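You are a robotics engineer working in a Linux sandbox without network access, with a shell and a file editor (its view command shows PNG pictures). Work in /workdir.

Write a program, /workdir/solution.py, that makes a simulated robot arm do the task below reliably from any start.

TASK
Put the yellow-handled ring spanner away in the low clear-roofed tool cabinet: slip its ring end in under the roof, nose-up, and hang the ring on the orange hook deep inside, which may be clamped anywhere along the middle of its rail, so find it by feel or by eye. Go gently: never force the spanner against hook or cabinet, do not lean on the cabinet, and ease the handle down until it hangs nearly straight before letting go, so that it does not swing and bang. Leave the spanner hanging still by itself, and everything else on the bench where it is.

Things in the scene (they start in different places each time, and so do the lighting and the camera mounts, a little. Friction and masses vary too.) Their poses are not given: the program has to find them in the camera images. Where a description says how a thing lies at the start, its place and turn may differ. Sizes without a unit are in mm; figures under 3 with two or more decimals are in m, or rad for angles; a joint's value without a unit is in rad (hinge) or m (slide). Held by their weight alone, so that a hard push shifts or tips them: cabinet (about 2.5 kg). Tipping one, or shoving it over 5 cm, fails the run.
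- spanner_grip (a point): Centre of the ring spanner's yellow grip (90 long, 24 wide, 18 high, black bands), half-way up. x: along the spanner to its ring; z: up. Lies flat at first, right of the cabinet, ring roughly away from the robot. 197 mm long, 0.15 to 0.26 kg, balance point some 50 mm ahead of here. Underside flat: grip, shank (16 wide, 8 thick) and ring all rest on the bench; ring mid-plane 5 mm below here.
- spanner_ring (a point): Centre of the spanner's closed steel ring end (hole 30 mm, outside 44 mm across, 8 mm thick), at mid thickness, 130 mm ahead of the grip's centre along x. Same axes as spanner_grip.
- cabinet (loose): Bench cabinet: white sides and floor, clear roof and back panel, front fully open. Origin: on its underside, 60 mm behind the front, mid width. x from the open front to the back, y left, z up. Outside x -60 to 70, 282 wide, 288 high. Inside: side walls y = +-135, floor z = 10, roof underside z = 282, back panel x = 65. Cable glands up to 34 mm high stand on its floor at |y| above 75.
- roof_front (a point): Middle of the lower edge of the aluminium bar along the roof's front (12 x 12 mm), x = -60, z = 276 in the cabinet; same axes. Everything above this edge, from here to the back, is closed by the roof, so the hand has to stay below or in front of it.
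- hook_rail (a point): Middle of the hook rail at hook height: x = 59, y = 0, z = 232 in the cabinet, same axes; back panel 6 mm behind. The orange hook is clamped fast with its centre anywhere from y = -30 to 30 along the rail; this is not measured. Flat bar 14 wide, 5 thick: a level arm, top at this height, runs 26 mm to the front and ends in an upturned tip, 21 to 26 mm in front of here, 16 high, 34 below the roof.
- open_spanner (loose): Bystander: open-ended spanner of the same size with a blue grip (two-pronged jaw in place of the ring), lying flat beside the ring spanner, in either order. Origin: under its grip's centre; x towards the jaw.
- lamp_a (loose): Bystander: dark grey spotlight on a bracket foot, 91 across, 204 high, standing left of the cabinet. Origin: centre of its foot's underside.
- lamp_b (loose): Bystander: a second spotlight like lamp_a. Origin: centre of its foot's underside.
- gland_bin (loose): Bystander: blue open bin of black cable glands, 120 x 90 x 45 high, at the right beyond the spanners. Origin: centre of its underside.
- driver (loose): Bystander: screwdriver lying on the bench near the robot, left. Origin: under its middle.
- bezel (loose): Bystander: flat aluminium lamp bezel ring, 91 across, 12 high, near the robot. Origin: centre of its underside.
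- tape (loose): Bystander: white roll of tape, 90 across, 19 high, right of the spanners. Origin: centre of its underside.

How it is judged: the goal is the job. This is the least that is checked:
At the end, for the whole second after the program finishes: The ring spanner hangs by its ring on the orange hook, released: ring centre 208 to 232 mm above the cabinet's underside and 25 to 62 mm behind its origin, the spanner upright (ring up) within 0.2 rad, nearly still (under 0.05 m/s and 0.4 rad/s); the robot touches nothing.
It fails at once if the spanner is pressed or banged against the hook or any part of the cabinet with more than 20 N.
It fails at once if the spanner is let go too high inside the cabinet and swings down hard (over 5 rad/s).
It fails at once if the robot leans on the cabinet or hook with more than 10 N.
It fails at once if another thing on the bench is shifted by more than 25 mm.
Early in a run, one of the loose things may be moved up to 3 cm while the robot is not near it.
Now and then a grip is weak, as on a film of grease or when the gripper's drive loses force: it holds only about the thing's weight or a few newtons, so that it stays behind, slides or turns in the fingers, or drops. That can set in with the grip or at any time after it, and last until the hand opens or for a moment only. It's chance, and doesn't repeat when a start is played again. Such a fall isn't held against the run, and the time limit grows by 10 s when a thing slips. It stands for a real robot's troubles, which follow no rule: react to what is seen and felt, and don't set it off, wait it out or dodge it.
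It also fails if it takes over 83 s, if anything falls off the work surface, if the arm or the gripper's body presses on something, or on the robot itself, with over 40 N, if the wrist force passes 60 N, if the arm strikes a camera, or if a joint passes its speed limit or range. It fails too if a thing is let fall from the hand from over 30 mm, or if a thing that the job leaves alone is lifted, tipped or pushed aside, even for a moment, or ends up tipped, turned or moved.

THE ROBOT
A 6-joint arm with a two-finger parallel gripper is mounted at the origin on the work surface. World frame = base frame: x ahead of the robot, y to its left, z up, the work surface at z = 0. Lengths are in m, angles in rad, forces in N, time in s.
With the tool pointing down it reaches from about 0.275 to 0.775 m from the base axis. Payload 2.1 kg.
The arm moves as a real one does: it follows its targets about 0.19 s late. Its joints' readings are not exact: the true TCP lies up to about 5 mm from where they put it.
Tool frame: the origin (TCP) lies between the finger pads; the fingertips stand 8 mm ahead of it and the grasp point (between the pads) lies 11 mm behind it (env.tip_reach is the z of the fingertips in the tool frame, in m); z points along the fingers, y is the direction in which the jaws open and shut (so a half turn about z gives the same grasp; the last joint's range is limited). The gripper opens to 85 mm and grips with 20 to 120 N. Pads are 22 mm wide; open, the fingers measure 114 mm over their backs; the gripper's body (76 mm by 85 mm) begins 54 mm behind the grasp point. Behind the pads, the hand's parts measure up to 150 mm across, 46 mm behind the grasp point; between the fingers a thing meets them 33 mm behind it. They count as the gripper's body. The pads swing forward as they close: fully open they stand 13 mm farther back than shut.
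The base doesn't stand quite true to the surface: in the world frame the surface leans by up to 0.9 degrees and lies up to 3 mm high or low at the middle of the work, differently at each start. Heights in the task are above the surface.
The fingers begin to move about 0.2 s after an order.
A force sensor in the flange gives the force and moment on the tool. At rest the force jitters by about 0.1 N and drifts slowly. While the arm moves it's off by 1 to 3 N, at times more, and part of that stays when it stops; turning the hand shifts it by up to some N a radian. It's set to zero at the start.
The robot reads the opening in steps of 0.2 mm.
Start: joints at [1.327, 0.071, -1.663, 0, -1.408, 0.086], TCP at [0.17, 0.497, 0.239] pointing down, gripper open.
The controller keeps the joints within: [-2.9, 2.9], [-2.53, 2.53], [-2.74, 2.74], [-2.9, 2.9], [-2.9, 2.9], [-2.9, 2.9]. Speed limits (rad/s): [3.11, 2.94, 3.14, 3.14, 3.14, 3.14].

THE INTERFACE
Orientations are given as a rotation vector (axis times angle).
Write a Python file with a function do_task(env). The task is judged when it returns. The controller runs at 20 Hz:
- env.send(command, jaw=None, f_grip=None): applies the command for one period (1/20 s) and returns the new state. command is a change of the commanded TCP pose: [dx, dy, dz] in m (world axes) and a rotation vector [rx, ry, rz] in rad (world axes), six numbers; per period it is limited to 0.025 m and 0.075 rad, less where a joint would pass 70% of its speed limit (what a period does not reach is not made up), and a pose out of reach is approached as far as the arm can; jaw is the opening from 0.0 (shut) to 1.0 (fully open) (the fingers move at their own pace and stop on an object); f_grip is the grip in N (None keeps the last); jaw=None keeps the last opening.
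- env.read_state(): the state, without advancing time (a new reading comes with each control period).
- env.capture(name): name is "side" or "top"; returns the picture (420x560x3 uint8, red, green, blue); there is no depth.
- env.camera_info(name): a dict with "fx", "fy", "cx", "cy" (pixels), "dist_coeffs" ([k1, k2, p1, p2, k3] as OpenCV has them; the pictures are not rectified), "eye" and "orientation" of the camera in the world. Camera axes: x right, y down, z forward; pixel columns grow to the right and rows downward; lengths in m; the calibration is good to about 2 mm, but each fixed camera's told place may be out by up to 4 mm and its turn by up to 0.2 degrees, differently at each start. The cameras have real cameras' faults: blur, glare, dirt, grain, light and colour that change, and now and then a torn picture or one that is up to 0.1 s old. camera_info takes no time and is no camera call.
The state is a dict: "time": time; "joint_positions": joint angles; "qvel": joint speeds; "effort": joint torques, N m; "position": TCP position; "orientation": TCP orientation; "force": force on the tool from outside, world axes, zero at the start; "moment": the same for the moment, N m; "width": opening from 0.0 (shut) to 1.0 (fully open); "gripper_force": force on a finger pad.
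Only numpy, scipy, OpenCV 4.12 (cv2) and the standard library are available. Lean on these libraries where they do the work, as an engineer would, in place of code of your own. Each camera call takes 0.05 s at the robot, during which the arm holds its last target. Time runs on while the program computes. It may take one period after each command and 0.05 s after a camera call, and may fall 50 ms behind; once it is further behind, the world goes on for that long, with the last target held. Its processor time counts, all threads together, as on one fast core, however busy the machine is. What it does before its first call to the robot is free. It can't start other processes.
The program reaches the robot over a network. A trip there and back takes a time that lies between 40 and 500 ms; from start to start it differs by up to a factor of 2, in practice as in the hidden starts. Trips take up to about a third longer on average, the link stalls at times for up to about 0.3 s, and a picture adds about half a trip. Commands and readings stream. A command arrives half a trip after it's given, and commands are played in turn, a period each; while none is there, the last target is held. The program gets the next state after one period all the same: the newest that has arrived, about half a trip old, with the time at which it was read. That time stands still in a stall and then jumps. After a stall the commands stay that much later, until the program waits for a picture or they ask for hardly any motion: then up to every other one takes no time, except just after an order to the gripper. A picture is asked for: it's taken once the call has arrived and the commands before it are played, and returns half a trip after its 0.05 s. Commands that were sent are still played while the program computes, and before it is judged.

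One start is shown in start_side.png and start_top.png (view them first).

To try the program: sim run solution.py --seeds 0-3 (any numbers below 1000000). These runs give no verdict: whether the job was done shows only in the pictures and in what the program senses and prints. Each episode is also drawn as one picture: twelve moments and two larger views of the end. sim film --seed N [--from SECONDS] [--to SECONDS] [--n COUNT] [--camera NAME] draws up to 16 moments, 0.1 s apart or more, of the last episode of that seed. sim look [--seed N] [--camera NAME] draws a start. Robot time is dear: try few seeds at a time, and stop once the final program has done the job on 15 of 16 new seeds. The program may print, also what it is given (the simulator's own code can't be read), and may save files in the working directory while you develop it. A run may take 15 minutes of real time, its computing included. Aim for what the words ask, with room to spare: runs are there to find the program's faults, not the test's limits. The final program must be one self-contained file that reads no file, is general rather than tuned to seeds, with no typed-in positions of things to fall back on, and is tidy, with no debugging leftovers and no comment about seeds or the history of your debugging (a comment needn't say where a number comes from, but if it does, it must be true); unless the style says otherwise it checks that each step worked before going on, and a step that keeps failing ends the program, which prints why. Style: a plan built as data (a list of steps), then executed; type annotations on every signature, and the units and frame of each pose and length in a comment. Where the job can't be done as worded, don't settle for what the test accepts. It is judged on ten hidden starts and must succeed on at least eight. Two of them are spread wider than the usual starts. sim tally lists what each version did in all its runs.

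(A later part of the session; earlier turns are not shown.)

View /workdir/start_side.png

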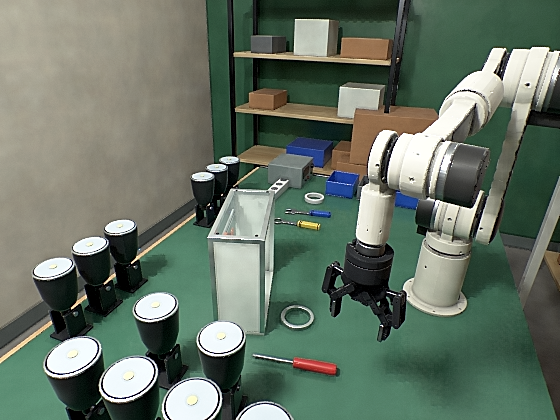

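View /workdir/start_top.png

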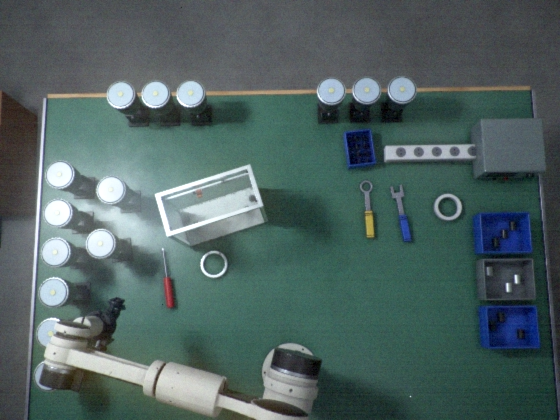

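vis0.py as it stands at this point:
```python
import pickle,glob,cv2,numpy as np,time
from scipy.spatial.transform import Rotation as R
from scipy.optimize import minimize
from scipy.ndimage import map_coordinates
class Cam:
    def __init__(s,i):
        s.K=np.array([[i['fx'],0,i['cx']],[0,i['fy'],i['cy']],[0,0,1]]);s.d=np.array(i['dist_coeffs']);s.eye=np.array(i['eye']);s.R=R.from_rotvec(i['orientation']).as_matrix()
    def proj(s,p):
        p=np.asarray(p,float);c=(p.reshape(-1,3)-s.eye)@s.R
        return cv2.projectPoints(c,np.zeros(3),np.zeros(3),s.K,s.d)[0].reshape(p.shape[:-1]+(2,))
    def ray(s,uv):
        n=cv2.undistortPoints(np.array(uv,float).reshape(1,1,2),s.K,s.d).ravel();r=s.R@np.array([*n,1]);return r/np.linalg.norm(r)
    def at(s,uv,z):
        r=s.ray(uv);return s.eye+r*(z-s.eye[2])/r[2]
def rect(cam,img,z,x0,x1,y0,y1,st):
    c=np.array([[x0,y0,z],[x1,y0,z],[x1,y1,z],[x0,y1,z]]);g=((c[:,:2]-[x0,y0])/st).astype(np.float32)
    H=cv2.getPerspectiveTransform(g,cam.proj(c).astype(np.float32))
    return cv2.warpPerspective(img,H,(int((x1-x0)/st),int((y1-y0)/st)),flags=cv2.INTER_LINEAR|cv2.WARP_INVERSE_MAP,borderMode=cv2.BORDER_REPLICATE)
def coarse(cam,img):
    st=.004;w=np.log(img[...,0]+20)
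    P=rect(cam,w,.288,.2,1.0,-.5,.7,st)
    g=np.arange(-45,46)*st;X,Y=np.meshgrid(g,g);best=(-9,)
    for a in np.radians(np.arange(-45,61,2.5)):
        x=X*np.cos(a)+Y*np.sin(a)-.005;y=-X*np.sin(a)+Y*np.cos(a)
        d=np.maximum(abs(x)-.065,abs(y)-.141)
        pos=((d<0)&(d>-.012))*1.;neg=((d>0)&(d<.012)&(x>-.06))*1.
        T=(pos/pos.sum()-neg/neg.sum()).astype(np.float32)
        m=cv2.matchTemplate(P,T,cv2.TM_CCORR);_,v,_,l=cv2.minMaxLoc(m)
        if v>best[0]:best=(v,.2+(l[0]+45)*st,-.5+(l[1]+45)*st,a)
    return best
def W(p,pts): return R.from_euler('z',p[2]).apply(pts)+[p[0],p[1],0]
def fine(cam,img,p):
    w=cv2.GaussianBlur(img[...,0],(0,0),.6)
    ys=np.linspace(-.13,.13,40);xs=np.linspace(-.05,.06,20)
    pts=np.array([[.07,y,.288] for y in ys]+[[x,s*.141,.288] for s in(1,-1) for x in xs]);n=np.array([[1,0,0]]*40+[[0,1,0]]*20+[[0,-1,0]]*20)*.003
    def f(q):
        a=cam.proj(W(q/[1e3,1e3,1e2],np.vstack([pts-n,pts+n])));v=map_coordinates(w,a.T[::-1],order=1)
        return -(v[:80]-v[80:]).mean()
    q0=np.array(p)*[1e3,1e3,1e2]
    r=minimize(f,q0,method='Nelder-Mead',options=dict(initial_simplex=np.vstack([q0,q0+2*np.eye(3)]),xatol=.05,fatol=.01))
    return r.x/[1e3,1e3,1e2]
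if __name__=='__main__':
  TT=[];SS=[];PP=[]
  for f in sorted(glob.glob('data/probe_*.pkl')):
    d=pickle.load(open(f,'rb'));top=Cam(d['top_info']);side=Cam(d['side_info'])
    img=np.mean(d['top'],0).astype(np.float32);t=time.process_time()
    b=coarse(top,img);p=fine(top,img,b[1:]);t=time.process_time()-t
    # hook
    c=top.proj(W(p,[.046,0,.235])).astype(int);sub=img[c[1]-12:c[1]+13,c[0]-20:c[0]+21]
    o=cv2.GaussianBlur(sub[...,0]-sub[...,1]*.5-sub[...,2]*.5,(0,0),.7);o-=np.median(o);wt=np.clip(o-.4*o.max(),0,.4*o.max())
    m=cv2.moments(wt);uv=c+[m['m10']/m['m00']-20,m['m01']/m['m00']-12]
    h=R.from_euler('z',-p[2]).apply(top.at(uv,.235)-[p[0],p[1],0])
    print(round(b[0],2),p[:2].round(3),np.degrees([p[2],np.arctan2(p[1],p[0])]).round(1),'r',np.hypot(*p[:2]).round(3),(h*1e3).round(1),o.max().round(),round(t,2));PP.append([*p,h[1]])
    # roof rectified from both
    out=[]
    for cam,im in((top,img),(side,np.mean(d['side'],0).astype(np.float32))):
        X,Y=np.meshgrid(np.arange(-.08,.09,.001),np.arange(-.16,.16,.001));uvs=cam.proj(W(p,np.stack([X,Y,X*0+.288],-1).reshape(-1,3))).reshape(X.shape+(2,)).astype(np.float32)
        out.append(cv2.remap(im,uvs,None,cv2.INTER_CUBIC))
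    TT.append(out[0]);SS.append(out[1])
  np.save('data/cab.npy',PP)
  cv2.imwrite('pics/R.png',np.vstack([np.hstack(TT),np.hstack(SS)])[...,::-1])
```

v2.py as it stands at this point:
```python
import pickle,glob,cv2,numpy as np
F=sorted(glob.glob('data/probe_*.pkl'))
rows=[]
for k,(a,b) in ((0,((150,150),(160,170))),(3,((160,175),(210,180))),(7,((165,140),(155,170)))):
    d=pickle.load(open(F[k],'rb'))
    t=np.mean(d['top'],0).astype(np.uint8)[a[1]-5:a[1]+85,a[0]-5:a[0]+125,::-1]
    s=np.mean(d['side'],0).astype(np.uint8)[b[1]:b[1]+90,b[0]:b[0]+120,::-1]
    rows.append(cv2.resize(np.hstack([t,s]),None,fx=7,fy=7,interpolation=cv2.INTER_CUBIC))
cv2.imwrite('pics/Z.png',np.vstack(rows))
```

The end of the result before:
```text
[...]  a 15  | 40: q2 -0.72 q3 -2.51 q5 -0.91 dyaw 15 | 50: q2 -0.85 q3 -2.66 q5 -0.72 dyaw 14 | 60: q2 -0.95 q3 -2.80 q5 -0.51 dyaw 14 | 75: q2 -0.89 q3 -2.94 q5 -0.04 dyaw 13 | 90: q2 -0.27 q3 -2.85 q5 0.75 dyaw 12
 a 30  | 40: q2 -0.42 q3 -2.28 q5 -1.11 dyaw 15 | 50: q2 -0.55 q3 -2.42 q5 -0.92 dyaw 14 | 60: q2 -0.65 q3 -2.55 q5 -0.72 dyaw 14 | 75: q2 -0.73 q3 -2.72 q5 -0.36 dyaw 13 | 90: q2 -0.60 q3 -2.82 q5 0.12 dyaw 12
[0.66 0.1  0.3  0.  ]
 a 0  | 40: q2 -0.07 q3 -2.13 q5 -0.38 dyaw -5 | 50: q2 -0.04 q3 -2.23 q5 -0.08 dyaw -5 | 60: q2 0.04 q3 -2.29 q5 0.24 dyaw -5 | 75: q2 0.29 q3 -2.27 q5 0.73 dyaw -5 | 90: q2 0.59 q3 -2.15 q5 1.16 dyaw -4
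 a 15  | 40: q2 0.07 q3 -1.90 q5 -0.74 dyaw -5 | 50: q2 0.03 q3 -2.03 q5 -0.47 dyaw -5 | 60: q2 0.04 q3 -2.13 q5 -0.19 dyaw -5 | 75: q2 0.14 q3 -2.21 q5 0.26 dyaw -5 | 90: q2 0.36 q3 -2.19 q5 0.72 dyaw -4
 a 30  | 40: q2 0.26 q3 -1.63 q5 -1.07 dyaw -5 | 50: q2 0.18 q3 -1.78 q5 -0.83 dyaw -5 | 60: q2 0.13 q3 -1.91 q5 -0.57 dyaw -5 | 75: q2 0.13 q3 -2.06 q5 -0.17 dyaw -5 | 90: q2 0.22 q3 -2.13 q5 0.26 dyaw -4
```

```bash
cd /workdir; cat > cs.py <<'E'
import numpy as np,cv2
from scipy import ndimage as ni
# clearance (mm) of the ring vs hook/rail/roof as a function of ring centre (x,z)
def box(lo,hi,st=1.):
    g=np.stack(np.meshgrid(*[np.linspace(a,b,int((b-a)/st)+1) for a,b in zip(lo,hi)]),-1).reshape(-1,3)
    return g[((g==lo)|(g==hi)).sum(1)>=2]
H=np.vstack([box([33,-7,227],[59,7,232]),box([33,-7,227],[38,7,248]),np.array([[59,y,z] for y in range(-22,23,3) for z in range(220,245,3)]),np.array([[65,0,z] for z in range(245,282,2)]),np.array([[x,0,282] for x in range(0,65,2)])])
from scipy.spatial.transform import Rotation as R
xs=np.arange(0,62,.5);zs=np.arange(205,275,.5)
def clear(th,dy,yaw=0):
    M=(R.from_euler('z',yaw,degrees=True)*R.from_euler('y',-th,degrees=True)).as_matrix();out=np.zeros((len(zs),len(xs)))
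    for i,z in enumerate(zs):
        c=np.stack([xs,xs*0+dy,xs*0+z],1);p=(H[None]-c[:,None])@M
        a=abs(np.hypot(p[...,0],p[...,1])-18.5)-3.5;b=abs(p[...,2])-4
        d=np.hypot(a.clip(0),b.clip(0))+np.maximum(a,b).clip(max=0)
        out[i]=d.min(1)
    return out
T=[]
for dy,yaw in((0,0),(3,0),(0,12)):
  row=[]
  for th in (40,50,60,70,80,90):
    c=clear(th,dy,yaw);im=cv2.applyColorMap((np.floor(c.clip(0,7))*36).astype(np.uint8),cv2.COLORMAP_JET);im[c<=0]=0
    im=cv2.resize(im[::-1],None,fx=2.5,fy=2.5,interpolation=cv2.INTER_NEAREST)
    for x in range(10,62,10):cv2.line(im,(x*5,0),(x*5,400),(200,200,200));cv2.putText(im,str(x),(x*5,345),0,.4,(255,255,255))
    for z in range(210,275,10):cv2.line(im,(0,(275-z)*5),(400,(275-z)*5),(200,200,200));cv2.putText(im,str(z),(0,(275-z)*5),0,.4,(255,255,255))
    cv2.putText(im,f'{th} dy{dy} yaw{yaw}',(60,15),0,.6,(255,255,255),2);row.append(im)
  T.append(np.hstack(row))
cv2.imwrite('pics/cs.png',np.vstack(T))
E
python3 cs.py
```

View /workdir/pics/cs.png

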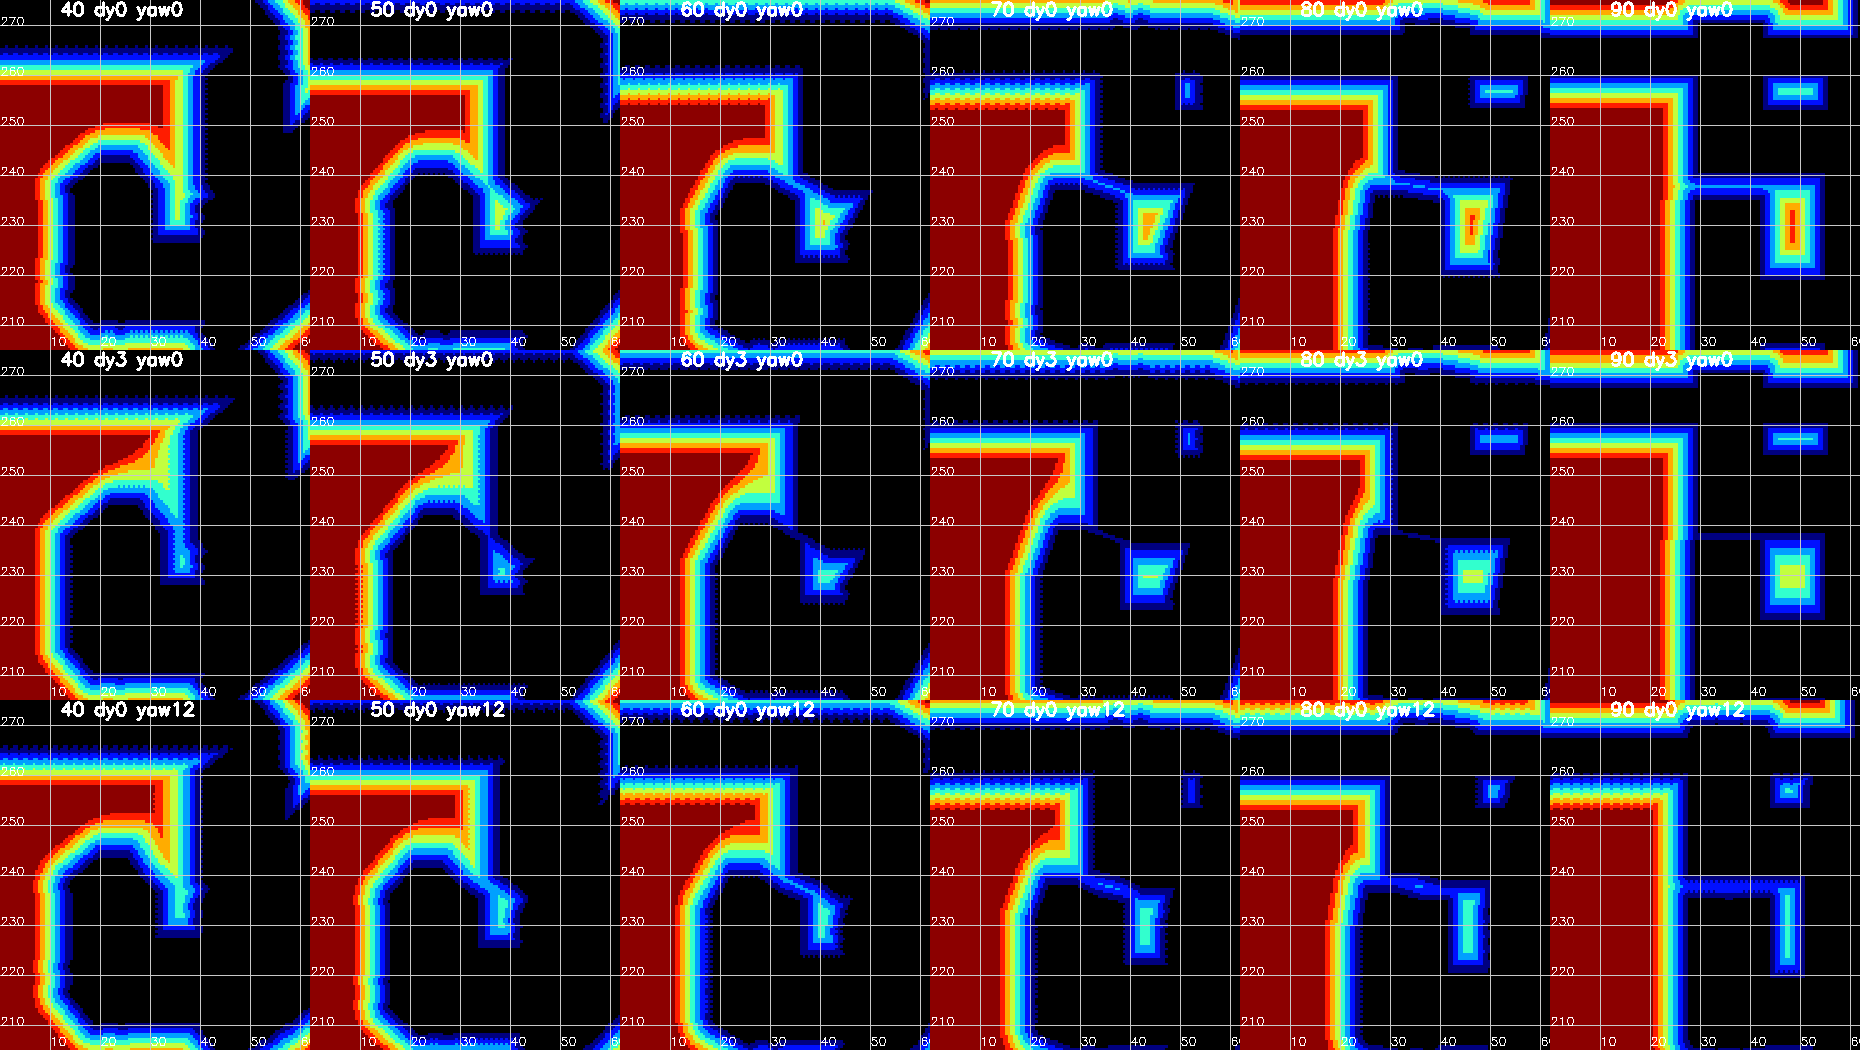

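```bash
cd /workdir; cat > plan0.py <<'E'
import numpy as np,time,cv2
from scipy.optimize import least_squares
from scipy.spatial.transform import Rotation as R
AX=np.array([[0,0,1],[0,1,0],[0,-1,0],[0,0,1],[0,-1,0],[0,0,1]],float)
LK=np.array([[0,.00868,.29103],[0,0,.34641],[0,0,.50531],[0,-.05402,0],[0,0,0],[0,0,.31525]])
def fk(Q):
    Q=np.atleast_2d(Q);M=R.from_rotvec((Q[:,:,None]*AX).reshape(-1,3)).as_matrix().reshape(-1,6,3,3)
    r=np.eye(3);p=0
    for i in range(6): r=r@M[:,i];p=p+r@LK[i]
    return p,r*[-1,-1,1]
def plan(c,a,L,mode,N=9):
    th=np.radians(np.linspace(40,90,N));Rc=R.from_euler('z',c[2]).as_matrix()
    ring=np.c_[np.linspace(.035,.048,N),np.full(N,c[3]),np.linspace(.232,.226,N)]@Rc.T+[c[0],c[1],0]
    H=(R.from_euler('y',a,degrees=True).as_matrix()*[1,-1,-1]).T;off=H@[L,0,-.008]
    wy=np.ones(N);wy[[0,-1]]=2.5
    def parts(x):
        Q=x.reshape(N,6);p,r=fk(Q);S=Rc.T@r@H
        return Q,p+r@off-ring,np.arctan2(S[:,2,0],S[:,0,0])-th,S[:,1,2],S[:,1,0]
    def f(x):
        Q,e,pit,yaw,roll=parts(x)
        wr=np.ones(N)*.5;wr[-1]=5
        return np.r_[e.ravel()*200,pit*10,yaw*wy,roll*wr,np.diff(Q,axis=0).ravel()*.3,np.diff(Q,2,axis=0).ravel()*.6,20*(abs(Q)-[2.8,2.45,2.69,2.7,2.8,2.7]).clip(0).ravel()]
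    Q=np.tile([np.arctan2(c[1],c[0]),-.2,-2.3,0,0,0],(N,1));Q[:,4]=np.linspace(-.7,.7,N)
    if mode: Q[:,3]=mode*np.linspace(.4,2.6,N);Q[:,5]=-Q[:,3];Q[:,4]=-.6
    r=least_squares(f,Q.ravel(),method='lm',ftol=1e-3,max_nfev=2000)
    return r.cost,parts(r.x)
np.set_printoptions(linewidth=200,precision=2,suppress=True)
for c in list(np.load('data/cab.npy')[[0,1,3,4,6,9,10]])+[[.43,.1,.1,0],[.66,.1,.4,0],[.55,.3,-.1,.02]]:
    print(np.round(c,2))
    for a in (18,):
      for m in (0,1,-1):
        t=time.process_time();cost,(Q,e,pit,yaw,roll)=plan(c,a,.145,m)
        if cost<1:print(' ',a,m,'%.3f t%.2f'%(cost,time.process_time()-t),'q3',Q[:,2].min().round(2),'q4',Q[::2,3],'q5',Q[::2,4],'yaw',np.degrees(yaw[::2]).round(),'roll',np.degrees(roll[::2]).round(),'pit',np.degrees(abs(pit)).max().round(1))
E
OMP_NUM_THREADS=1 python3 plan0.py
```

```text
[ 0.58  0.2  -0.01  0.02]
  18 0 0.255 t0.09 q3 -2.34 q4 [-0.31 -0.24  0.29  0.8   0.94] q5 [-0.84 -0.42  0.06  0.44  0.81] yaw [  0. -12. -18.  -9.   0.] roll [  1.   3. -10. -12.   0.] pit 0.1
  18 -1 0.169 t0.06 q3 -2.36 q4 [-0.29 -0.7  -1.4  -2.03 -2.25] q5 [-0.83 -0.61 -0.5  -0.65 -0.91] yaw [-0.  2.  3.  4.  7.] roll [-1. -2.  2.  5.  3.] pit 0.7
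[ 0.57  0.16  0.33 -0.01]
  18 0 0.019 t0.06 q3 -2.44 q4 [ 0.    0.01  0.   -0.01 -0.01] q5 [-0.8  -0.46 -0.07  0.35  0.77] yaw [0. 0. 0. 0. 0.] roll [0. 0. 0. 0. 0.] pit 0.0
  18 1 0.249 t0.07 q3 -2.32 q4 [-0.01  0.36  1.09  1.99  2.39] q5 [-0.8  -0.53 -0.37 -0.49 -0.78] yaw [ 0. -7. -9. -7. -7.] roll [ 1. -1. -5. -7. -2.] pit 0.6
[ 0.46  0.2   0.2  -0.02]
  18 0 0.159 t0.09 q3 -2.69 q4 [-0.2  -0.02  0.45  0.74  0.66] q5 [-0.92 -0.59 -0.21  0.3   0.83] yaw [  0.  -9. -13.  -5.   1.] roll [ 2.  2. -6. -7.  0.] pit 0.1
  18 1 0.755 t0.23 q3 -2.64 q4 [-0.2   0.13  1.01  1.94  2.38] q5 [-0.92 -0.59 -0.32 -0.38 -0.8 ] yaw [  0. -12. -16. -15. -17.] roll [  1.  -1. -10.   1.  -2.] pit 1.9
  18 -1 0.688 t0.10 q3 -2.69 q4 [-0.19 -0.56 -1.17 -1.93 -2.27] q5 [-0.92 -0.69 -0.57 -0.68 -0.96] yaw [-0.  5. 11. 14. 15.] roll [-1. -4. -9. -2.  5.] pit 2.8
[0.59 0.03 0.03 0.  ]
  18 0 0.033 t0.06 q3 -2.43 q4 [-0.09 -0.08  0.03  0.18  0.26] q5 [-0.79 -0.45 -0.07  0.34  0.75] yaw [ 0. -3. -5. -3.  0.] roll [ 0. -0. -2. -3.  0.] pit 0.0
  18 1 0.456 t0.08 q3 -2.33 q4 [-0.1   0.33  1.18  2.09  2.42] q5 [-0.79 -0.49 -0.31 -0.45 -0.77] yaw [  0.  -9. -11. -11. -12.] roll [ 1. -3. -9. -5. -2.] pit 1.0
  18 -1 0.900 t0.10 q3 -2.49 q4 [-0.08 -0.65 -1.62 -2.41 -2.37] q5 [-0.79 -0.51 -0.31 -0.54 -0.9 ] yaw [-0.  8. 10. 14. 20.] roll [-1.  4.  3.  3.  5.] pit 2.3
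[0.47 0.17 0.13 0.03]
  18 0 0.228 t0.08 q3 -2.69 q4 [-0.28 -0.26  0.15  0.66  0.88] q5 [-0.92 -0.58 -0.12  0.39  0.87] yaw [  0.  -9. -17. -11.   0.] roll [  0.   4.  -4. -10.   0.] pit 0.1
  18 -1 0.378 t0.08 q3 -2.69 q4 [-0.26 -0.62 -1.27 -1.98 -2.2 ] q5 [-0.91 -0.69 -0.54 -0.69 -0.98] yaw [-0.  2.  4.  7. 11.] roll [-1. -2. -1.  4.  5.] pit 1.9
[0.58 0.15 0.05 0.  ]
  18 0 0.121 t0.06 q3 -2.41 q4 [-0.22 -0.19  0.11  0.47  0.65] q5 [-0.81 -0.44 -0.02  0.37  0.77] yaw [  0.  -7. -12.  -7.   0.] roll [ 0.  1. -6. -8.  0.] pit 0.0
  18 1 0.927 t0.07 q3 -2.33 q4 [-0.22  0.37  1.38  2.18  2.45] q5 [-0.81 -0.41 -0.19 -0.36 -0.76] yaw [  0. -15. -14. -17. -20.] roll [  2.  -8. -13.   2.  -3.] pit 1.6
  18 -1 0.439 t0.07 q3 -2.46 q4 [-0.2  -0.65 -1.49 -2.23 -2.32] q5 [-0.81 -0.56 -0.41 -0.59 -0.9 ] yaw [-0.  4.  6.  8. 13.] roll [-1. -0.  2.  5.  4.] pit 1.5
[0.63 0.06 0.03 0.03]
  18 0 0.056 t0.06 q3 -2.32 q4 [-0.14 -0.12  0.06  0.29  0.42] q5 [-0.78 -0.43 -0.04  0.34  0.72] yaw [ 0. -4. -8. -5.  0.] roll [ 0. -0. -4. -5.  0.] pit 0.0
  18 1 0.612 t0.08 q3 -2.23 q4 [-0.15  0.35  1.28  2.16  2.46] q5 [-0.79 -0.45 -0.26 -0.41 -0.74] yaw [  0. -12. -13. -13. -15.] roll [  1.  -5. -11.  -3.  -3.] pit 1.1
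  18 -1 0.630 t0.07 q3 -2.38 q4 [-0.12 -0.66 -1.59 -2.37 -2.38] q5 [-0.78 -0.52 -0.34 -0.54 -0.87] yaw [-0.  7.  8. 11. 17.] roll [-1.  3.  3.  5.  5.] pit 1.7
[0.43 0.1  0.1  0.  ]
[0.66 0.1  0.4  0.  ]
  18 0 0.060 t0.04 q3 -2.24 q4 [ 0.14  0.12 -0.07 -0.31 -0.43] q5 [-0.81 -0.45 -0.03  0.38  0.77] yaw [-0.  5.  8.  5. -0.] roll [ 0.  0.  4.  5. -0.] pit 0.0
  18 1 0.094 t0.04 q3 -2.07 q4 [0.13 0.45 1.05 1.82 2.36] q5 [-0.81 -0.57 -0.42 -0.5  -0.73] yaw [ 0. -3. -4. -3. -0.] roll [ 1.  1. -1. -5. -0.] pit 0.1
[ 0.55  0.3  -0.1   0.02]
  18 0 0.559 t0.09 q3 -2.29 q4 [-0.4  -0.12  0.88  1.41  1.33] q5 [-0.95 -0.37  0.29  0.65  0.96] yaw [ -0. -25. -23.  -6.   0.] roll [  5.   6. -19. -15.   0.] pit 0.1
  18 -1 0.036 t0.04 q3 -2.18 q4 [-0.38 -0.76 -1.23 -1.68 -2.03] q5 [-0.92 -0.77 -0.72 -0.81 -0.98] yaw [-0.  1.  1.  1.  0.] roll [-2. -1.  1.  2.  0.] pit 0.0
```

```bash
cd /workdir; mkdir -p src; cat > src/a_head.py <<'E'
"""Hang the yellow-handled ring spanner on the hook inside the tool cabinet.

Units are m, rad, N and s throughout. A pose is a 4x4 matrix. Frames:
  world    the robot's base frame, z up
  tool     origin at the TCP, z along the fingers, y along the jaws' travel
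  spanner  origin at the ring's centre, x from the grip to the ring, z out of its upper face
  cabinet  origin on its underside, x from the open front to the back, z up
  hook     the cabinet frame, slid along its y to the middle of the hook
"""
from __future__ import annotations

from dataclasses import dataclass, field
from typing import Any, Callable, Sequence

import cv2
import numpy as np
from scipy.interpolate import CubicSpline
from scipy.ndimage import map_coordinates
from scipy.optimize import least_squares, minimize
from scipy.spatial.transform import Rotation

Array = np.ndarray
cv2.setNumThreads(1)

PERIOD = 0.05  # s, one command

# The arm: each joint's axis and the link after it (m), in the frame of that joint.
JOINT_AXES = np.array([[0, 0, 1], [0, 1, 0], [0, -1, 0], [0, 0, 1], [0, -1, 0], [0, 0, 1]], float)
LINKS = np.array([[0, 0.00868, 0.29103], [0, 0, 0.34641], [0, 0, 0.50531],
                  [0, -0.05402, 0], [0, 0, 0], [0, 0, 0.31525]])
JOINT_RANGE = np.array([2.8, 2.45, 2.70, 2.7, 2.8, 2.7])  # rad, a little inside the controller's
JAW_SPAN = 0.085  # m, fully open

# The spanner, in the spanner frame (m).
GRIP_CENTRE = np.array([-0.130, 0.0, 0.005])
GRIP_HALF = np.array([0.045, 0.012, 0.009])
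RING_INNER, RING_OUTER, RING_HALF = 0.015, 0.022, 0.004
SHANK_HALF_WIDTH = 0.008

# The cabinet, in the cabinet frame (m).
FRONT_X, BACK_X, SIDE_Y, TOP_Z, BAR = -0.060, 0.070, 0.141, 0.288, 0.012
ROOF_EDGE = np.array([-0.060, 0.0, 0.276])
HOOK_MIDDLE = np.array([0.046, 0.0, 0.235])


class StepFailed(Exception):
    """A step's check did not pass; the message says why."""


# ---------------------------------------------------------------- geometry

def pose(position: Sequence[float] = (0, 0, 0), yaw: float = 0.0, pitch: float = 0.0) -> Array:
    """Pose at position (m), turned about z by yaw and with its x raised by pitch (rad)."""
    result = np.eye(4)
    result[:3, :3] = Rotation.from_euler("ZY", [yaw, -pitch]).as_matrix()
    result[:3, 3] = position
    return result


def place(frame: Array, points: Any) -> Array:
    """Points (m) given in a frame, expressed in that frame's parent."""
    return np.asarray(points, float) @ frame[:3, :3].T + frame[:3, 3]


def difference(start: Array, end: Array) -> Array:
    """Shift (m) and rotation vector (rad) from one pose to another, in their parent's axes."""
    turn = Rotation.from_matrix(end[:3, :3] @ start[:3, :3].T).as_rotvec()
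    return np.r_[end[:3, 3] - start[:3, 3], turn]


def moved(start: Array, change: Array) -> Array:
    """The pose after a shift (m) and, if given, a rotation vector (rad), in its parent's axes."""
    result = start.copy()
    result[:3, 3] += change[:3]
    if len(change) > 3:
        result[:3, :3] = Rotation.from_rotvec(change[3:]).as_matrix() @ start[:3, :3]
    return result


def forward(joints: Array) -> Array:
    """Tool pose(s) in the world for one set, or a stack of sets, of joint angles (rad)."""
    turns = Rotation.from_rotvec((joints[..., None] * JOINT_AXES).reshape(-1, 3)).as_matrix()
    turns = turns.reshape(joints.shape + (3, 3))
    result = np.tile(np.eye(4), joints.shape[:-1] + (1, 1))
    for index, link in enumerate(LINKS):
        result[..., :3, :3] = result[..., :3, :3] @ turns[..., index, :, :]
        result[..., :3, 3] += result[..., :3, :3] @ link
    result[..., :3, :2] *= -1
    return result


def inverse(tool: Array, near: Array) -> Array:
    """Joint angles (rad) next to `near` that give a tool pose in the world."""
    fit = least_squares(lambda joints: difference(forward(joints), tool), near, method="lm")
    if np.abs(fit.fun).max() > 1e-3 or np.any(np.abs(fit.x) > JOINT_RANGE + 0.03):
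        raise StepFailed(f"the tool cannot reach {tool[:3, 3].round(3)}")
    return fit.x

E
cat > src/b_vis.py <<'E'

# ---------------------------------------------------------------- seeing

class Camera:
    """One fixed camera; its pose is in the world frame (m)."""

    def __init__(self, env: Any, name: str) -> None:
        info = env.camera_info(name)
        self.env, self.name = env, name
        self.matrix = np.array([[info["fx"], 0, info["cx"]], [0, info["fy"], info["cy"]], [0, 0, 1]])
        self.distortion = np.array(info["dist_coeffs"], float)
        self.eye = np.array(info["eye"], float)
        self.axes = Rotation.from_rotvec(info["orientation"]).as_matrix()

    def picture(self, count: int = 3) -> Array:
        """Median of a few pictures, which takes out grain and a torn frame."""
        frames = [self.env.capture(self.name) for _ in range(count)]
        return np.median(frames, axis=0).astype(np.float32)

    def project(self, points: Array) -> Array:
        """Pixels (column, row) of world points (m)."""
        local = (points.reshape(-1, 3) - self.eye) @ self.axes
        pixels = cv2.projectPoints(local, np.zeros(3), np.zeros(3), self.matrix, self.distortion)[0]
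        return pixels.reshape(points.shape[:-1] + (2,))

    def at_height(self, pixel: Array, height: float) -> Array:
        """World point (m) seen at a pixel, given its world z (m)."""
        flat = cv2.undistortPoints(np.array([[pixel]], float), self.matrix, self.distortion).ravel()
        ray = self.axes @ np.r_[flat, 1.0]
        return self.eye + ray * (height - self.eye[2]) / ray[2]

    def plan_view(self, image: Array, frame: Array, size: Sequence[float], step: float) -> Array:
        """The image laid out on a frame's xy plane, from its origin over `size`, `step` m a pixel."""
        corners = np.array([[0, 0, 0], [1, 0, 0], [1, 1, 0], [0, 1, 0]]) * np.r_[size, 0]
        warp = cv2.getPerspectiveTransform((corners[:, :2] / step).astype(np.float32),
                                           self.project(place(frame, corners)).astype(np.float32))
        return cv2.warpPerspective(image, warp, (round(size[0] / step), round(size[1] / step)),
                                   flags=cv2.INTER_LINEAR | cv2.WARP_INVERSE_MAP,
                                   borderMode=cv2.BORDER_REPLICATE)


def sample(image: Array, pixels: Array) -> Array:
    """A one-channel image's values at pixels (column, row)."""
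    return map_coordinates(image, np.moveaxis(pixels, -1, 0)[::-1], order=1, mode="nearest")


def climb(score: Callable[[Array], float], start: Array, stride: Array) -> tuple[Array, float]:
    """Parameters near `start` with the best score, and that score; `stride` is their scale."""
    count = len(start)
    fit = minimize(lambda x: -score(start + x * stride), np.zeros(count), method="Nelder-Mead",
                   options={"initial_simplex": np.vstack([np.zeros(count), np.eye(count)]),
                            "xatol": 0.03, "fatol": np.inf})
    return start + fit.x * stride, -fit.fun


def find_cabinet(top: Camera, image: Array) -> Array:
    """Cabinet pose in the world, from the bright frame round its roof."""
    red = np.log(image[..., 0] + 20)
    step, corner = 0.004, np.array([0.1, -0.55, TOP_Z])  # m; world corner of the area searched
    view = top.plan_view(red, pose(corner), (0.9, 1.3), step)
    span = np.arange(-45, 46) * step
    grid = np.stack(np.meshgrid(span, span, [0.0]), -1)[:, :, 0]
    matches = []
    for yaw in np.radians(np.arange(-45, 66, 2.5)):
        x, y, _ = np.moveaxis(place(pose(yaw=-yaw), grid), -1, 0)
        outside = np.maximum.reduce([x - BACK_X, FRONT_X - x, np.abs(y) - SIDE_Y])
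        bars = (outside < 0) & (outside > -BAR)
        bench = (outside > 0) & (outside < BAR) & (x > FRONT_X)
        template = (bars / bars.sum() - bench / bench.sum()).astype(np.float32)
        _, best, _, at = cv2.minMaxLoc(cv2.matchTemplate(view, template, cv2.TM_CCORR))
        matches.append((best, *(corner[:2] + np.array(at) * step - span[0]), yaw))
    contrast, *rough = max(matches)
    if contrast < 0.12:
        raise StepFailed("the cabinet is not to be seen")

    rim = np.array([[BACK_X, y, TOP_Z] for y in np.linspace(-0.13, 0.13, 40)]
                   + [[x, side * SIDE_Y, TOP_Z] for side in (1, -1) for x in np.linspace(-0.05, 0.06, 20)])
    outward = 0.003 * np.repeat([[1, 0, 0], [0, 1, 0], [0, -1, 0]], [40, 20, 20], axis=0)
    smooth = cv2.GaussianBlur(image[..., 0], (0, 0), 0.6)

    def edge_step(guess: Array) -> float:
        """Drop in brightness across the roof's outer edges for a world x, y (m) and yaw (rad)."""
        points = place(pose((*guess[:2], 0), guess[2]), [rim - outward, rim + outward])
        inner, outer = sample(smooth, top.project(points))
        return float(np.mean(inner - outer))

    (x, y, yaw), _ = climb(edge_step, np.array(rough), np.array([0.002, 0.002, 0.02]))
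    return pose((x, y, 0), yaw)


def find_hook(top: Camera, image: Array, cabinet: Array) -> Array:
    """Hook frame in the world, from the orange spot on the rail."""
    step, size = 0.001, np.array([0.040, 0.110])  # m, cabinet x and y of the strip searched
    corner = HOOK_MIDDLE - np.r_[size / 2, 0]
    orange = cv2.GaussianBlur(image @ np.float32([1, -0.5, -0.5]), (0, 0), 0.7)
    strip = top.plan_view(orange, cabinet @ pose(corner), size, step)
    strip -= np.median(strip)
    peak = strip.max()
    _, patches = cv2.connectedComponents((strip > 0.35 * peak).astype(np.uint8))
    spot = patches == patches.flat[strip.argmax()]
    moments = cv2.moments(np.clip(strip - 0.35 * peak, 0, 0.4 * peak) * spot)
    if peak < 12 or not 150 < spot.sum() < 1000:
        raise StepFailed("the hook is not to be seen")
    return cabinet @ pose((0, corner[1] + step * moments["m01"] / moments["m00"], 0))


def yellowness(image: Array) -> Array:
    """How yellow each pixel is, from about 0 (bench, white, grey) to about 0.7 (the grip)."""
    red, green, blue = np.moveaxis(cv2.GaussianBlur(image, (0, 0), 0.7), -1, 0)
    return (np.minimum(red, green) - blue - 0.5 * np.abs(red - green)) / (np.maximum(red, green) + 30)


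def circle(radius: float, count: int = 24) -> Array:
    """Points (m) round the origin in the xy plane."""
    angles = np.arange(count) * 2 * np.pi / count
    return radius * np.c_[np.cos(angles), np.sin(angles), np.zeros(count)]


def find_spanner(top: Camera, image: Array) -> Array:
    """Pose in the world of the ring spanner lying on the bench."""
    step, corner = 0.002, np.array([0.1, -0.7, 0.012])  # m; world corner of the area searched
    yellow = yellowness(image)
    view = top.plan_view(yellow, pose(corner), (0.75, 1.25), step)
    view = cv2.morphologyEx(view, cv2.MORPH_TOPHAT, np.ones((31, 31), np.uint8))
    view = cv2.morphologyEx(view, cv2.MORPH_CLOSE, np.ones((5, 5), np.uint8))
    grips = []
    for level in (0.08, 0.13, 0.2, 0.3):
        for outline in cv2.findContours((view > level).astype(np.uint8), cv2.RETR_EXTERNAL,
                                        cv2.CHAIN_APPROX_SIMPLE)[0]:
            centre, sides, angle = cv2.minAreaRect(outline)
            misfit = abs(max(sides) * step - 0.090) + 2 * abs(min(sides) * step - 0.024)
            if misfit < 0.035:
                grips.append((misfit - 0.05 * level, centre, np.radians(angle + 90 * (sides[1] > sides[0]))))
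    if not grips:
        raise StepFailed("the yellow grip is not to be seen on the bench")
    _, centre, heading = min(grips)

    red = np.log(cv2.GaussianBlur(image[..., 0], (0, 0), 0.5) + 20)
    shank = np.c_[np.linspace(-0.08, -0.028, 12), np.zeros(12), np.full(12, RING_HALF)]
    steel = np.vstack([circle(0.0185) + [0, 0, RING_HALF], shank, shank])
    beside = np.vstack([circle(0.008, 12), circle(0.029, 14)[np.r_[0:6, 9:14]], [[0.029, 0, 0]],
                        shank + [0, 0.015, 0], shank - [0, 0.015, 0]])
    border = np.array([[x, side, 0] for side in (1, -1) for x in np.linspace(-0.8, 0.5, 8)]
                      + [[end, y, 0] for end in (1, -1) for y in (-0.5, 0, 0.5)])
    outward = 0.003 * np.trunc(border)
    border = GRIP_CENTRE + border * GRIP_HALF + [0, 0, 0.003]

    def lying(guess: Array) -> Array:
        """Spanner pose in the world for the grip's world x, y (m) and yaw (rad)."""
        return pose((*guess[:2], RING_HALF), guess[2]) @ pose((-GRIP_CENTRE[0], 0, 0))

    def likeness(guess: Array) -> float:
        metal, bench = sample(red, top.project(place(lying(guess), [steel, beside])))
        inner, outer = sample(yellow, top.project(place(lying(guess), [border - outward, border + outward])))
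        return float(abs(np.mean(metal - bench)) + np.mean(inner - outer))

    middle = corner[:2] + np.array(centre) * step
    fits = [climb(likeness, np.r_[middle, yaw], np.array([0.002, 0.002, 0.03]))
            for yaw in (heading, heading - np.pi)]
    return lying(max(fits, key=lambda fit: fit[1])[0])

E
cat > t1.py <<'E'
exec(open('src/a_head.py').read()+open('src/b_vis.py').read())
import pickle,glob,time
class E:
    def __init__(s,d):s.d=d
    def camera_info(s,n):return s.d[n+'_info']
T=[];SC=[]
for f in sorted(glob.glob('data/probe_*.pkl')):
    d=pickle.load(open(f,'rb'));top=Camera(E(d),'top');img=np.median(d['top'],0).astype(np.float32)
    t=time.process_time();c=find_cabinet(top,img);h=find_hook(top,img,c);t1=time.process_time();s=find_spanner(top,img)
    print(h[:2,3].round(4),(np.linalg.inv(c)@h)[1,3].round(4),s[:2,3].round(3),np.degrees(np.arctan2(s[1,0],s[0,0])).round(1),round(t1-t,2),round(time.process_time()-t1,2))
    v=top.plan_view(img,s@pose((-.2,-.04,.006)),(.24,.08),.0005).astype(np.uint8)
    cv2.circle(v,(400,80),44,(255,0,0));cv2.rectangle(v,(50,56),(230,104),(255,0,0));T.append(v)
    SC.append(top.plan_view(img,c@pose((-.08,-.16,.288)),(.17,.32),.0005))
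cv2.imwrite('pics/R.png',np.hstack([np.vstack([np.hstack(T[i:i+3]) for i in range(0,12,3)]),np.mean(SC,0).astype(np.uint8)])[...,::-1])
m=np.mean(SC,0).mean(2);m=cv2.GaussianBlur(m,(0,0),3)-cv2.GaussianBlur(m,(0,0),7)
for x in (-.042,.052):
  for y in (-.127,.127):
    i,j=int((x+.08)/.0005),int((y+.16)/.0005);a=m[j-16:j+16,i-16:i+16];k=np.unravel_index(a.argmin(),a.shape);print((i-16+k[1])*.5-80,(j-16+k[0])*.5-160)
E
python3 t1.py
```

View /workdir/pics/R.png

```text
[0.582  0.2131] 0.0163 [ 0.571 -0.105] -7.9 0.21 0.35
[0.5743 0.1457] -0.0101 [ 0.578 -0.307] -8.7 0.11 0.09
[0.6169 0.2372] 0.0059 [ 0.521 -0.275] -20.2 0.1 0.1
[0.4614 0.1741] -0.0248 [0.534 0.55 ] 4.8 0.1 0.12
[0.5947 0.0356] 0.0025 [0.515 0.539] 0.9 0.09 0.09
[0.5055 0.2196] -0.0289 [ 0.514 -0.195] -10.2 0.09 0.1
[0.4622 0.2052] 0.0311 [0.381 0.386] 68.6 0.12 0.14
[0.6006 0.1841] -0.0151 [ 0.854 -0.108] 84.6 0.1 0.19
[0.5663 0.2409] 0.0219 [0.835 0.447] 92.2 0.09 0.15
[0.5802 0.1489] 0.0018 [0.578 0.545] 0.9 0.09 0.11
[0.626  0.0821] 0.026 [ 0.845 -0.369] -83.8 0.11 0.12
[0.601  0.1817] -0.0238 [ 0.611 -0.093] 2.7 0.09 0.1
-39.5 -128.5
-40.0 127.0
51.0 -128.0
51.0 126.5
```

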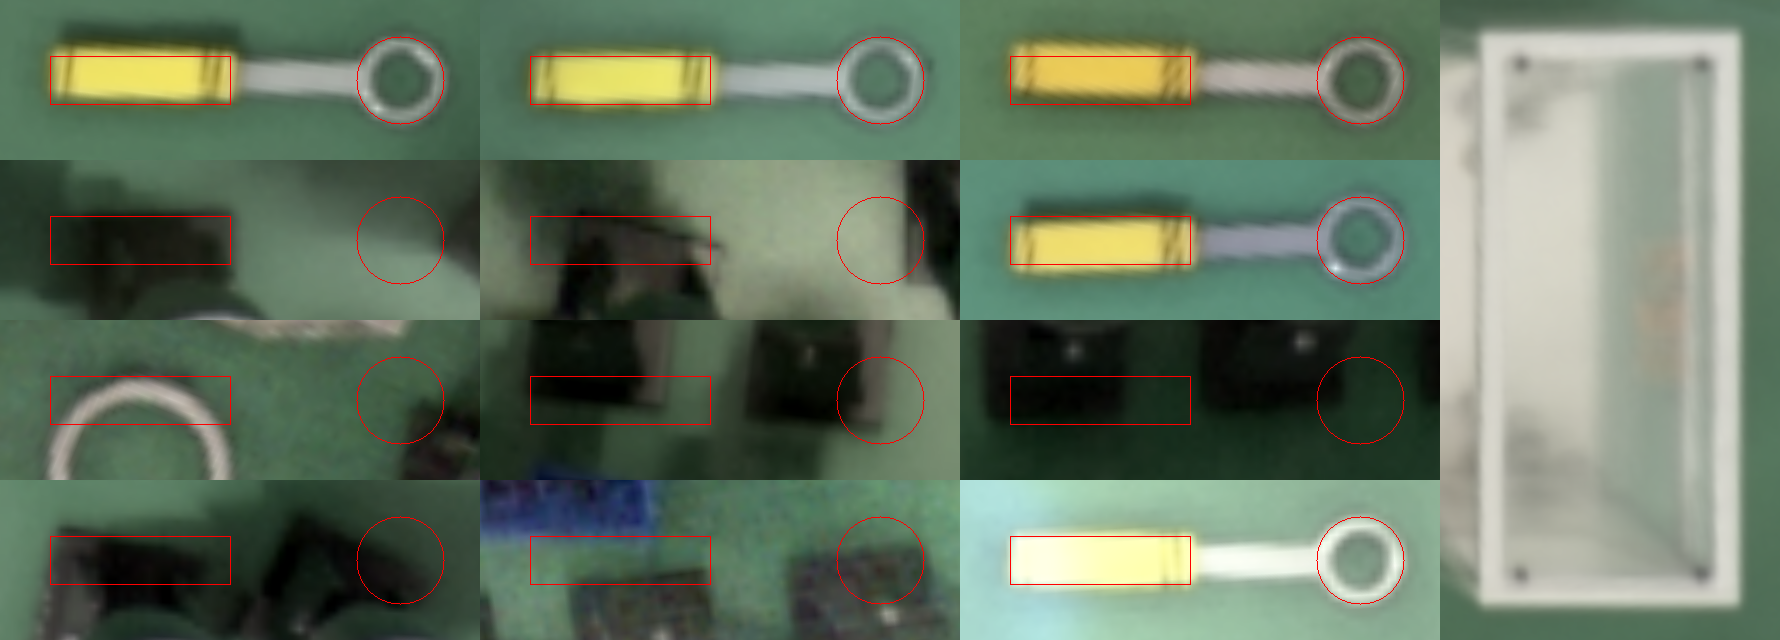

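```bash
cd /workdir; python3 - <<'E'
s=open('src/b_vis.py').read()
i=s.index('def find_spanner')
s=s[:i]+'''def find_spanner(top: Camera, image: Array) -> Array:
    """Pose in the world of the ring spanner lying on the bench."""
    step, corner = 0.002, np.array([0.1, -0.7, 0.012])  # m; world corner of the area searched
    yellow = yellowness(image)
    view = top.plan_view(yellow, pose(corner), (0.75, 1.25), step)
    view = cv2.morphologyEx(view, cv2.MORPH_CLOSE, np.ones((5, 5), np.uint8))
    grips = []
    for level in (0.06, 0.1, 0.15, 0.22, 0.3, 0.4):
        for outline in cv2.findContours((view > level).astype(np.uint8), cv2.RETR_LIST,
                                        cv2.CHAIN_APPROX_SIMPLE)[0]:
            centre, sides, angle = cv2.minAreaRect(outline)
            misfit = abs(max(sides) * step - 0.088) + 2 * abs(min(sides) * step - 0.024)
            if misfit < 0.03:
                grips.append((misfit - 0.2 * level, centre, np.radians(angle + 90 * (sides[1] > sides[0]))))
    if not grips:
        raise StepFailed("the yellow grip is not to be seen on the bench")
    _, centre, heading = min(grips)

    red = np.log(cv2.GaussianBlur(image[..., 0], (0, 0), 0.5) + 20)
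    shank = np.c_[np.linspace(-0.08, -0.028, 12), np.zeros(12), np.full(12, RING_HALF)]
    steel = np.vstack([circle(0.0185), shank - [0, 0.005, 0], shank + [0, 0.005, 0]])
    beside = np.vstack([circle(0.010, 12), circle(0.027, 15)[np.r_[0:6, 9:15]],
                        shank - [0, 0.012, 0], shank + [0, 0.012, 0]])
    border = np.array([[x, side, 0] for side in (1, -1) for x in np.linspace(-0.6, 0.5, 8)])
    outward = 0.003 * np.trunc(border)
    border = GRIP_CENTRE + border * GRIP_HALF + [0, 0, 0.003]

    def lying(guess: Array) -> Array:
        """Spanner pose in the world for the grip's world x, y (m) and yaw (rad)."""
        return pose((*guess[:2], RING_HALF), guess[2]) @ pose((-GRIP_CENTRE[0], 0, 0))

    def likeness(guess: Array) -> float:
        """How well steel and grip stand out from the bench for such a pose."""
        metal, bench = sample(red, top.project(place(lying(guess), [steel, beside])))
        inner, outer = sample(red, top.project(place(lying(guess), [border - outward, border + outward])))
        return float(abs(np.mean(metal - bench)) + 0.3 * np.mean(inner - outer))

    middle = corner[:2] + np.array(centre) * step
    fits = [climb(likeness, np.r_[middle, yaw], np.array([0.002, 0.002, 0.03]))
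            for yaw in (heading, heading - np.pi)]
    return lying(max(fits, key=lambda fit: fit[1])[0])

'''
s=s.replace("    return (np.minimum(red, green) - blue - 0.5 * np.abs(red - green)) / (np.maximum(red, green) + 30)","    excess = np.minimum(red, green) - blue - 0.5 * np.abs(red - green)\n    return np.maximum(excess, 0) / (np.maximum(red, green) + 30)")
open('src/b_vis.py','w').write(s)
E
python3 t1.py
```

View /workdir/pics/R.png

```text
[0.582  0.2131] 0.0163 [ 0.572 -0.105] -6.3 0.11 0.17
[0.5743 0.1457] -0.0101 [ 0.578 -0.308] -8.7 0.1 0.07
[0.6169 0.2372] 0.0059 [ 0.522 -0.275] -18.2 0.08 0.07
[0.4614 0.1741] -0.0248 [ 0.544 -0.104] 24.5 0.07 0.06
[0.5947 0.0356] 0.0025 [ 0.604 -0.332] -6.9 0.08 0.07
[0.5055 0.2196] -0.0289 [ 0.515 -0.197] -11.8 0.08 0.06
[0.4622 0.2052] 0.0311 [ 0.484 -0.335] -1.4 0.09 0.12
[0.6006 0.1841] -0.0151 [ 0.604 -0.341] -9.8 0.11 0.11
[0.5663 0.2409] 0.0219 [ 0.544 -0.295] -20.3 0.08 0.13
[0.5802 0.1489] 0.0018 [ 0.537 -0.207] -4.1 0.08 0.12
[0.626  0.0821] 0.026 [ 0.626 -0.194] 10.6 0.07 0.06
[0.601  0.1817] -0.0238 [ 0.612 -0.093] 2.7 0.09 0.16
-39.5 -128.5
-40.0 127.0
51.0 -128.0
51.0 126.5
```

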